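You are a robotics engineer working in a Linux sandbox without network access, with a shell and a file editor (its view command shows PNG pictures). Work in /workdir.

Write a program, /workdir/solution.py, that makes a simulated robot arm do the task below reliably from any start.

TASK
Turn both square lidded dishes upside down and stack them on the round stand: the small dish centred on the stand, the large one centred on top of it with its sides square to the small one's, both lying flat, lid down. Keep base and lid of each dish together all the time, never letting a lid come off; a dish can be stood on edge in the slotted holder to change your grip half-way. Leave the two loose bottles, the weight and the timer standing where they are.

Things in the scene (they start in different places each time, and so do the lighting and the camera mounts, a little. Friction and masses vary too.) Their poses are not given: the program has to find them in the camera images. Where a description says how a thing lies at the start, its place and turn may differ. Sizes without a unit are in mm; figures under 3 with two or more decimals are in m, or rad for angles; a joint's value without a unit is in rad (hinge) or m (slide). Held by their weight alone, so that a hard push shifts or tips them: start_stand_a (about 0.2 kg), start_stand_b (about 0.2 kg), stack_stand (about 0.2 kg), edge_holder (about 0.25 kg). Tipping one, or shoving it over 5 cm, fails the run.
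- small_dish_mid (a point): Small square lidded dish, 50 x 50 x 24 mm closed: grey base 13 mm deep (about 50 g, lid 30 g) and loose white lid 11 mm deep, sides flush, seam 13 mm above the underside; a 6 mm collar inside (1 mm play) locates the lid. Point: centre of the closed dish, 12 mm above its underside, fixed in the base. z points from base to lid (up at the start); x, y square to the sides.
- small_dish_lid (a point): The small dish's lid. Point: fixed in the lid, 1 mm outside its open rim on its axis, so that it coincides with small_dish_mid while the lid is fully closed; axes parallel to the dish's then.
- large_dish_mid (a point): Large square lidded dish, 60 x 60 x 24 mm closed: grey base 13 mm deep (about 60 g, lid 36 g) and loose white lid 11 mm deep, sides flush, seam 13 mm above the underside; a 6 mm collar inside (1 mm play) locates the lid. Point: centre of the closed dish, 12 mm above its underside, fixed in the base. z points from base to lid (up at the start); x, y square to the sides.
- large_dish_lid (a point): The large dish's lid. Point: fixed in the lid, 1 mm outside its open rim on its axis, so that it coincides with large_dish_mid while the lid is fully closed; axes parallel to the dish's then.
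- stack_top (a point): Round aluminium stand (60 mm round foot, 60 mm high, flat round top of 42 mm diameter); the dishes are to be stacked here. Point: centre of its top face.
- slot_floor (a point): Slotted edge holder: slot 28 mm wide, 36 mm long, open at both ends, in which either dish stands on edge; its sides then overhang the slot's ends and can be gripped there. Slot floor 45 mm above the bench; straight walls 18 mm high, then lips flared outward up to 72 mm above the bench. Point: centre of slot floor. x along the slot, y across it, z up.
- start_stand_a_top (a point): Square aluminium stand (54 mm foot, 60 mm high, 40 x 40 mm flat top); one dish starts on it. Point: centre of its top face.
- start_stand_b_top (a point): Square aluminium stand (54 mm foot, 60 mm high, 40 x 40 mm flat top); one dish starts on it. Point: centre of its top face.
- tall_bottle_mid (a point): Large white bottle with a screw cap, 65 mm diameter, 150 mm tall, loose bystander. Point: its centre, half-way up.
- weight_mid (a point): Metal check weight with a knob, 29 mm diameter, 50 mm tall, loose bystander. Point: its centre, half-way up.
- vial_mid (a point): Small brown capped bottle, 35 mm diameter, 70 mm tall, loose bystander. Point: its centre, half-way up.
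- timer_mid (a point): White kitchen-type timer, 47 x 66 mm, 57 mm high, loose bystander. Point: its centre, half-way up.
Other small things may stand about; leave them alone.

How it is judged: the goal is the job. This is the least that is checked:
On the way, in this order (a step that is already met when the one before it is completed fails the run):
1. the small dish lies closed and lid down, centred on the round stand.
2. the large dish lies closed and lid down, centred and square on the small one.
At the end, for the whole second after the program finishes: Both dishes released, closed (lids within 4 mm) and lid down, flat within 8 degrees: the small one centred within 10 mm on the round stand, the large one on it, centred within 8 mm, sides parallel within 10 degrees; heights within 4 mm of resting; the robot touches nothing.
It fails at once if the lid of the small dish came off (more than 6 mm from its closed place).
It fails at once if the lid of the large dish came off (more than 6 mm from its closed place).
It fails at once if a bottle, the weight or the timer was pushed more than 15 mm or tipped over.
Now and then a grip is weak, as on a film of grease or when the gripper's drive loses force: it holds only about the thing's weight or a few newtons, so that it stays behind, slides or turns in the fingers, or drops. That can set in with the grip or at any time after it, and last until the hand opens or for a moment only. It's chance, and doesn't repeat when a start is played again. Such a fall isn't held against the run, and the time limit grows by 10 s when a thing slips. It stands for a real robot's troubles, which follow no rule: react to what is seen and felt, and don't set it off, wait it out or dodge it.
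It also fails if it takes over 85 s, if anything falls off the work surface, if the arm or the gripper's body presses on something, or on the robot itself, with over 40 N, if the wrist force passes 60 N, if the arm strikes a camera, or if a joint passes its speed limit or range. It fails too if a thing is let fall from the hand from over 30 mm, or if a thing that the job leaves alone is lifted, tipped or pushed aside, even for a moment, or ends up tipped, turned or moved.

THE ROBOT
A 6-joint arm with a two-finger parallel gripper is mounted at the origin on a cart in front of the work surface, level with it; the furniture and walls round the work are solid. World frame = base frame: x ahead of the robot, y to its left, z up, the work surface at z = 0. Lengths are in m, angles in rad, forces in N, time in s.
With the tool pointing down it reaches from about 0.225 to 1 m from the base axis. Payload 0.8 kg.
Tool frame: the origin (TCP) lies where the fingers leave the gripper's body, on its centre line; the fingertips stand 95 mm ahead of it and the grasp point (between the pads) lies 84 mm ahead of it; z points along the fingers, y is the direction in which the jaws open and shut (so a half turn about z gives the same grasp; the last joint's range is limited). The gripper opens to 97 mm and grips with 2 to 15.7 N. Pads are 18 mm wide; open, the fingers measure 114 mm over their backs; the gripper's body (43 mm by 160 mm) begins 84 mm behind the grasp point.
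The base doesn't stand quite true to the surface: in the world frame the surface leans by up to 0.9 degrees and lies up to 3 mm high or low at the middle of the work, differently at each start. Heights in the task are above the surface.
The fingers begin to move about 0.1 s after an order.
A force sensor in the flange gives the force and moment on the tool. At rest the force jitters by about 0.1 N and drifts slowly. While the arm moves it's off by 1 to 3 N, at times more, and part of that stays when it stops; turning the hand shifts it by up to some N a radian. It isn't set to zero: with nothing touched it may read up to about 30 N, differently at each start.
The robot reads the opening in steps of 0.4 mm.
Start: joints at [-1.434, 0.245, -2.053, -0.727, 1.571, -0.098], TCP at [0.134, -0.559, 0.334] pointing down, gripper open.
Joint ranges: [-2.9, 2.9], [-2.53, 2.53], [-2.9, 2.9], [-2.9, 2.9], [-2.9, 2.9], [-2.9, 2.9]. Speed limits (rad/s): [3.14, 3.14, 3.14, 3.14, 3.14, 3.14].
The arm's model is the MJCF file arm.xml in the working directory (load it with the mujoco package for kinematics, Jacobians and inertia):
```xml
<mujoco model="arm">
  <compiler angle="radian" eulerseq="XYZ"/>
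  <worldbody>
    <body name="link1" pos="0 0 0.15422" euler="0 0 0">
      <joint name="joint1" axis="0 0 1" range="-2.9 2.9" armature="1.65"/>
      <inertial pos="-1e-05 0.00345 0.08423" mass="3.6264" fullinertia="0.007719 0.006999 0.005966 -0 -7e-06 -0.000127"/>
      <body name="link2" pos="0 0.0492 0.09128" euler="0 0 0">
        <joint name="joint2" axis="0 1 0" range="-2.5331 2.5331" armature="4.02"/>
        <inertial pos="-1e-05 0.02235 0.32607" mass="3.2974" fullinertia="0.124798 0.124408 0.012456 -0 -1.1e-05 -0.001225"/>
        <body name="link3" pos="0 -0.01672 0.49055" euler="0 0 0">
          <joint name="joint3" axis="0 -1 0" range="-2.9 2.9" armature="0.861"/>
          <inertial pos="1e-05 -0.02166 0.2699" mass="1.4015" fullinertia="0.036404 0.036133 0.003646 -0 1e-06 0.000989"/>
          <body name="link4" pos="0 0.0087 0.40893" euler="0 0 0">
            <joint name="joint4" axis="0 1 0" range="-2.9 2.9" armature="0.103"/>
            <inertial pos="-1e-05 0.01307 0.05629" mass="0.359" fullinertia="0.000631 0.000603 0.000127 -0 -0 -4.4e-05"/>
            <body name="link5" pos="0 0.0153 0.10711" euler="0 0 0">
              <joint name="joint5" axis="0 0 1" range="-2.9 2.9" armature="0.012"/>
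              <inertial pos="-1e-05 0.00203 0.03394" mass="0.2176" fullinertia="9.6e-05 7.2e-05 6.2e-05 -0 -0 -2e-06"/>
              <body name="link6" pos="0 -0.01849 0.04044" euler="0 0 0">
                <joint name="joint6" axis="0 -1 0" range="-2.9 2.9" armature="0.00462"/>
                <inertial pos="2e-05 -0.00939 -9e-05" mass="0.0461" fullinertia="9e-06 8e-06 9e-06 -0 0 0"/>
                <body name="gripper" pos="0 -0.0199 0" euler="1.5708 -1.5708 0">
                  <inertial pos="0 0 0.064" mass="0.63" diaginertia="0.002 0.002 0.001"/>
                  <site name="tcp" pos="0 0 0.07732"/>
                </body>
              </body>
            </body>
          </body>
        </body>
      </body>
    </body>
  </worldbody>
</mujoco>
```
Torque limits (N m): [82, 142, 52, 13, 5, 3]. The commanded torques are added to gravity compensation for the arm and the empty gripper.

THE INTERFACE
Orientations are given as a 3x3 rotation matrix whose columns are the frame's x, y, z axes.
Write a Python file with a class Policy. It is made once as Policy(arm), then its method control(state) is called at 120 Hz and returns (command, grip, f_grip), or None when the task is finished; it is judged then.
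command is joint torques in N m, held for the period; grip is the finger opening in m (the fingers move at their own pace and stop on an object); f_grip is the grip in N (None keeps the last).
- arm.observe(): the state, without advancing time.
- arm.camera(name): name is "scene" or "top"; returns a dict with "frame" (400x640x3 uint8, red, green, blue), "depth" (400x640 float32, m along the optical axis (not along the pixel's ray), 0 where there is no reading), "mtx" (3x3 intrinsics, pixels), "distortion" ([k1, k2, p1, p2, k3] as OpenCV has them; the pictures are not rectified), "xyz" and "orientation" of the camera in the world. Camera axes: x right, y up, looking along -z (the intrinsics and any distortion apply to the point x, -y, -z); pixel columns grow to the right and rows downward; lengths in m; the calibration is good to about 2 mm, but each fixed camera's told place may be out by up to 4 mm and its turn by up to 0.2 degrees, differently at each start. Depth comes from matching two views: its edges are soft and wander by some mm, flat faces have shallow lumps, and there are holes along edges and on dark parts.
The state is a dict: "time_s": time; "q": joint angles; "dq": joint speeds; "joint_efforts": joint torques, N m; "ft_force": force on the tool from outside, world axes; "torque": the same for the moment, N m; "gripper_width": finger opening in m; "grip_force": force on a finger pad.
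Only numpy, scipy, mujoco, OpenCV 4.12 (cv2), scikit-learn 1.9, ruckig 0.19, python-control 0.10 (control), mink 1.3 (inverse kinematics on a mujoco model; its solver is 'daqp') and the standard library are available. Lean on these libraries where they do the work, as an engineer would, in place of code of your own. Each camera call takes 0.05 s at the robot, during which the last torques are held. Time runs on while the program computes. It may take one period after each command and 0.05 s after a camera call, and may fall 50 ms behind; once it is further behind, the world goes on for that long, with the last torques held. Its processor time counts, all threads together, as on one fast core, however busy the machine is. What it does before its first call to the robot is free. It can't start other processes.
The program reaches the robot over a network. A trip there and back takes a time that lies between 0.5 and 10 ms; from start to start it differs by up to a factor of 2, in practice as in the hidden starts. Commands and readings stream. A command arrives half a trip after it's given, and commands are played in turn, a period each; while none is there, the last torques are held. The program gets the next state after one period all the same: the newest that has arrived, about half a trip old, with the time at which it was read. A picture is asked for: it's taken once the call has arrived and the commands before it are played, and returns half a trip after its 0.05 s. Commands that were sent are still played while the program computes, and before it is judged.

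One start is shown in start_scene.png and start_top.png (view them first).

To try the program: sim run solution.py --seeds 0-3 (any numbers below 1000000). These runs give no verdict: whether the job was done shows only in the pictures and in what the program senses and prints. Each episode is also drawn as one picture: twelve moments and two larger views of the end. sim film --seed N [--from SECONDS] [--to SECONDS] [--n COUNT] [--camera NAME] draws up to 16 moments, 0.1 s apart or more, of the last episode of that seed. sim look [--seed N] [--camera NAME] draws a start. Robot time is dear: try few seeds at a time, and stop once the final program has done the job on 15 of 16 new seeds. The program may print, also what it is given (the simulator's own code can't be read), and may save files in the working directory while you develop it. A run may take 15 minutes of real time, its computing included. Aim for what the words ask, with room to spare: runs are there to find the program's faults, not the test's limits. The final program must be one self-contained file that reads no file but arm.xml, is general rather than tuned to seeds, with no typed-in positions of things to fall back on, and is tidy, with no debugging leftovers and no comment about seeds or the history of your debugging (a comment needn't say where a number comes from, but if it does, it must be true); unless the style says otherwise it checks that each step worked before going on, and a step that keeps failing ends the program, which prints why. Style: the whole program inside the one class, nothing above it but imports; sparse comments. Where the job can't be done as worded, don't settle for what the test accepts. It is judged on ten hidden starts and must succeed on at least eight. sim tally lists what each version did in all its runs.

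```bash
cd /workdir; ls -la; cat arm.xml | head -5; sim --help; nproc
```

View /workdir/start_scene.png

View /workdir/start_top.png

```text
total 760
drwxr-xr-x  3 agent agent   4096 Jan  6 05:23 .
drwxr-xr-x 23 root  root    4096 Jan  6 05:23 ..
-rw-r--r--  1 agent agent   2066 Jan  1  1970 arm.xml
drwxr-xr-x  2 agent agent   4096 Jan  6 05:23 pics
-rw-r--r--  1 agent agent 421269 Jan  1  1970 start_scene.png
-rw-r--r--  1 agent agent 337416 Jan  1  1970 start_top.png
<mujoco model="arm">
  <compiler angle="radian" eulerseq="XYZ"/>
  <worldbody>
    <body name="link1" pos="0 0 0.15422" euler="0 0 0">
      <joint name="joint1" axis="0 0 1" range="-2.9 2.9" armature="1.65"/>
usage: sim [-h] {run,look,film,tally} ...

positional arguments:
  {run,look,film,tally}

options:
  -h, --help            show this help message and exit
4
```

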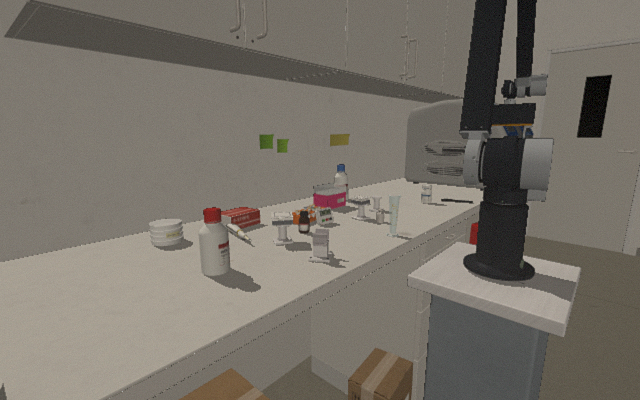

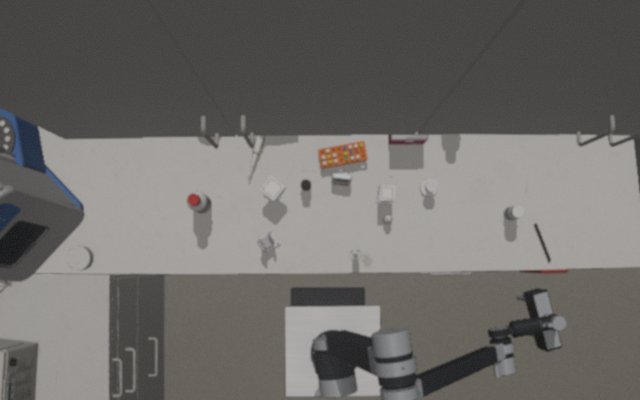

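```bash
cd /workdir; for c in run look film tally; do sim $c --help; done; ls pics; python -c "import matplotlib; print(matplotlib.__version__)"; python --version; pip list 2>/dev/null
```

```text
usage: sim run [-h] [--seeds SEEDS] [--film] program

positional arguments:
  program

options:
  -h, --help     show this help message and exit
  --seeds SEEDS
  --film
usage: sim look [-h] [--seed SEED] [--camera CAMERA]

options:
  -h, --help       show this help message and exit
  --seed SEED
  --camera CAMERA
usage: sim film [-h] [--seed SEED] [--from START] [--to STOP] [--n N]
                [--camera CAMERA]

options:
  -h, --help       show this help message and exit
  --seed SEED
  --from START
  --to STOP
  --n N
  --camera CAMERA
usage: sim tally [-h] [program]

positional arguments:
  program

options:
  -h, --help  show this help message and exit
3.11.2
Python 3.13.15
```

```bash
cd /workdir; mkdir -p data; cat > cap.py <<'E'
import numpy as np, pickle, time, os
class Policy:
    def __init__(s, arm):
        s.arm=arm
    def control(s, st):
        print(st)
        d={'st':st,'top':[],'scene':[]}
        for i in range(4):
            for c in ('top','scene'):
                d[c].append(s.arm.camera(c))
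        print(s.arm.observe())
        n=len([f for f in os.listdir('/workdir/data') if f.startswith('cap')])
        pickle.dump(d,open('/workdir/data/cap%d_%d.pkl'%(n,os.getpid()),'wb'))
        for c in ('top','scene'):
            print({k:v for k,v in d[c][0].items() if k not in('frame','depth')})
        return None
E
time sim run cap.py --seeds 0-0; ls data pics
```

```text
seed 0: ran (1.71 s)
  peaks (forces smoothed over 0.04 s; joint_speed as a share of its limit): {'wrist_N': 0.04, 'joint_speed': 0.0}
  printed:
    {'time_s': 0.0, 'q': array([-1.43440804,  0.2457873 , -2.05321075, -0.72617651,  1.5708004 ,
           -0.0984269 ]), 'dq': array([ 3.62924514e-04, -2.10217920e-04, -7.34389221e-04, -3.05379652e-04,
           -6.07735178e-04, -3.01139409e-05]), 'joint_efforts': array([ 1.66274192e-02, -1.33802394e+01,  8.05060260e+00, -1.55312973e+00,
           -1.23421200e-02,  2.52480367e-02]), 'ft_force': array([  5.27779755,   9.49534379, -15.86332671]), 'torque': array([ 0.32986411, -0.02778791,  0.09369508]), 'grip_force': 0.0, 'gripper_width': 0.096471}
    {'time_s': 0.4083, 'q': array([-1.43440522,  0.24580994, -2.05323134, -0.72616631,  1.57079585,
           -0.0983964 ]), 'dq': array([-6.55486399e-04, -1.77317340e-04,  2.26889622e-05,  4.85400858e-04,
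            3.94821830e-04,  4.46738434e-04]), 'joint_efforts': array([ 3.88171540e-02, -1.35803485e+01,  8.07160859e+00, -1.43991018e+00,
            9.87014838e-03,  9.34237454e-02]), 'ft_force': array([  4.89809124,   9.14318561, -15.68792712]), 'torque': array([ 0.31971329, -0.02675291,  0.09777025]), 'grip_force': 0.0, 'gripper_width': 0.096471}
    {'mtx': array([[549.36713834,   0.        , 314.89252106],
           [  0.        , 549.36713834, 199.13455492],
           [  0.        ,   0.        ,   1.        ]]), 'distortion': array([-0.12689537,  0.        ,  0.        ,  0.        ,  0.        ]), 'xyz': array([0.32867509, 0.04574552, 1.8415984 ]), 'orientation': array([[ 0.00408528,  0.99479758, -0.10178945],
           [-0.99996902,  0.00337903, -0.00710975],
           [-0.00672881,  0.10181535,  0.99478056]])}
    {'mtx': array([[328.09444058,   0.        , 324.53848063],
           [  0.        , 328.09444058, 201.34696996],
           [  0.        ,   0.        ,   1.        ]]), 'distortion': array([0.00067906, 0.        , 0.        , 0.        , 0.        ]), 'xyz': array([-0.18053164,  0.78438449,  0.31491014]), 'orientation': array([[-0.75949876,  0.12279523, -0.63881372],
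           [-0.64976541, -0.19013851,  0.73597029],
           [-0.03108945,  0.97404758,  0.22419805]])}
1 run
data:
cap0_953.pkl

pics:

real	0m8.878s
user	0m0.021s
sys	0m0.012s
```

```bash
cd /workdir; sim run cap.py --seeds 1-7 | grep -E "seed|xyz"; ls -tr data; cat > v.py <<'E'
import pickle,glob,numpy as np,cv2,os
import matplotlib; matplotlib.use('Agg'); import matplotlib.pyplot as plt
fs=sorted(glob.glob('data/cap*'),key=os.path.getmtime)
def cloud(c,dep=None):
    dep=c['depth'] if dep is None else dep
    u,v=np.meshgrid(np.arange(640.),np.arange(400.))
    n=cv2.undistortPoints(np.stack([u,v],-1).reshape(-1,1,2),c['mtx'],c['distortion']).reshape(400,640,2)
    p=np.stack([n[...,0]*dep,-n[...,1]*dep,-dep],-1)
    return p@c['orientation'].T+c['xyz']
if __name__=='__main__':
    d=pickle.load(open(fs[0],'rb'))
    fig,a=plt.subplots(4,2,figsize=(20,18))
    for j,(c,sl) in enumerate((('top',np.s_[130:280,170:480]),('scene',np.s_[160:300,180:450]))):
        a[0,j].imshow(d[c][0]['frame'][sl])
        a[1,j].imshow(np.mean([x['frame'] for x in d[c]],0)[sl]/255)
        z=cloud(d[c][0])[...,2]; z[d[c][0]['depth']==0]=np.nan
        a[2,j].imshow(z[sl],vmin=-.01,vmax=.1,cmap='turbo')
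        a[3,j].imshow((d[c][0]['depth']-d[c][1]['depth'])[sl],vmin=-.01,vmax=.01)
    plt.tight_layout();plt.savefig('a.png',dpi=90)
E
python v.py
```

View /workdir/a.png

```text
seed 1: ran (1.71 s)
           [  0.        ,   0.        ,   1.        ]]), 'distortion': array([-0.12689537,  0.        ,  0.        ,  0.        ,  0.        ]), 'xyz': array([0.35326152, 0.05118396, 1.83770612]), 'orientation': array([[-0.01927689,  0.99728195, -0.0711134 ],
           [  0.        ,   0.        ,   1.        ]]), 'distortion': array([0.00067906, 0.        , 0.        , 0.        , 0.        ]), 'xyz': array([-0.16140511,  0.80504512,  0.31790288]), 'orientation': array([[-0.7381113 ,  0.16092231, -0.65520662],
seed 2: ran (1.71 s)
           [  0.        ,   0.        ,   1.        ]]), 'distortion': array([-0.12689537,  0.        ,  0.        ,  0.        ,  0.        ]), 'xyz': array([0.31004844, 0.0237275 , 1.86134566]), 'orientation': array([[-0.02899035,  0.99436765, -0.1019438 ],
           [  0.        ,   0.        ,   1.        ]]), 'distortion': array([0.00067906, 0.        , 0.        , 0.        , 0.        ]), 'xyz': array([-0.18547724,  0.78175748,  0.32173636]), 'orientation': array([[-0.74619476,  0.15258077, -0.64800655],
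seed 3: ran (1.71 s)
           [  0.        ,   0.        ,   1.        ]]), 'distortion': array([-0.12689537,  0.        ,  0.        ,  0.        ,  0.        ]), 'xyz': array([0.30281361, 0.03454186, 1.85277592]), 'orientation': array([[-0.01247125,  0.99450684, -0.103926  ],
           [  0.        ,   0.        ,   1.        ]]), 'distortion': array([0.00067906, 0.        , 0.        , 0.        , 0.        ]), 'xyz': array([-0.18042437,  0.79493918,  0.31135465]), 'orientation': array([[-0.73856616,  0.14959163, -0.65737537],
seed 4: ran (1.71 s)
           [  0.        ,   0.        ,   1.        ]]), 'distortion': array([-0.12689537,  0.        ,  0.        ,  0.        ,  0.        ]), 'xyz': array([0.34839298, 0.05302718, 1.83772592]), 'orientation': array([[-0.03148839,  0.99505019, -0.09425284],
           [  0.        ,   0.        ,   1.        ]]), 'distortion': array([0.00067906, 0.        , 0.        , 0.        , 0.        ]), 'xyz': array([-0.16607582,  0.80860205,  0.33712927]), 'orientation': array([[-0.74803711,  0.17393923, -0.64045735],
seed 5: ran (1.71 s)
           [  0.        ,   0.        ,   1.        ]]), 'distortion': array([-0.12689537,  0.        ,  0.        ,  0.        ,  0.        ]), 'xyz': array([0.3065374 , 0.02471246, 1.86189801]), 'orientation': array([[-0.01847493,  0.99407479, -0.10711675],
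           [  0.        ,   0.        ,   1.        ]]), 'distortion': array([0.00067906, 0.        , 0.        , 0.        , 0.        ]), 'xyz': array([-0.17457799,  0.80935839,  0.31717698]), 'orientation': array([[-0.73765254,  0.12172111, -0.66411799],
seed 6: ran (1.71 s)
           [  0.        ,   0.        ,   1.        ]]), 'distortion': array([-0.12689537,  0.        ,  0.        ,  0.        ,  0.        ]), 'xyz': array([0.33461099, 0.02463257, 1.86648671]), 'orientation': array([[ 0.02300275,  0.99597685, -0.08660828],
           [  0.        ,   0.        ,   1.        ]]), 'distortion': array([0.00067906, 0.        , 0.        , 0.        , 0.        ]), 'xyz': array([-0.15973578,  0.81229365,  0.34295032]), 'orientation': array([[-0.75331256,  0.14034052, -0.64251438],
seed 7: ran (1.71 s)
           [  0.        ,   0.        ,   1.        ]]), 'distortion': array([-0.12689537,  0.        ,  0.        ,  0.        ,  0.        ]), 'xyz': array([0.31939289, 0.03734183, 1.83235421]), 'orientation': array([[-0.01667843,  0.99529614, -0.09543285],
           [  0.        ,   0.        ,   1.        ]]), 'distortion': array([0.00067906, 0.        , 0.        , 0.        , 0.        ]), 'xyz': array([-0.1961688 ,  0.78825956,  0.30969988]), 'orientation': array([[-0.73861975,  0.11168753, -0.6648058 ],
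cap0_953.pkl
cap1_983.pkl
cap2_986.pkl
cap3_987.pkl
cap4_985.pkl
cap5_1016.pkl
cap6_1019.pkl
cap7_1022.pkl
```

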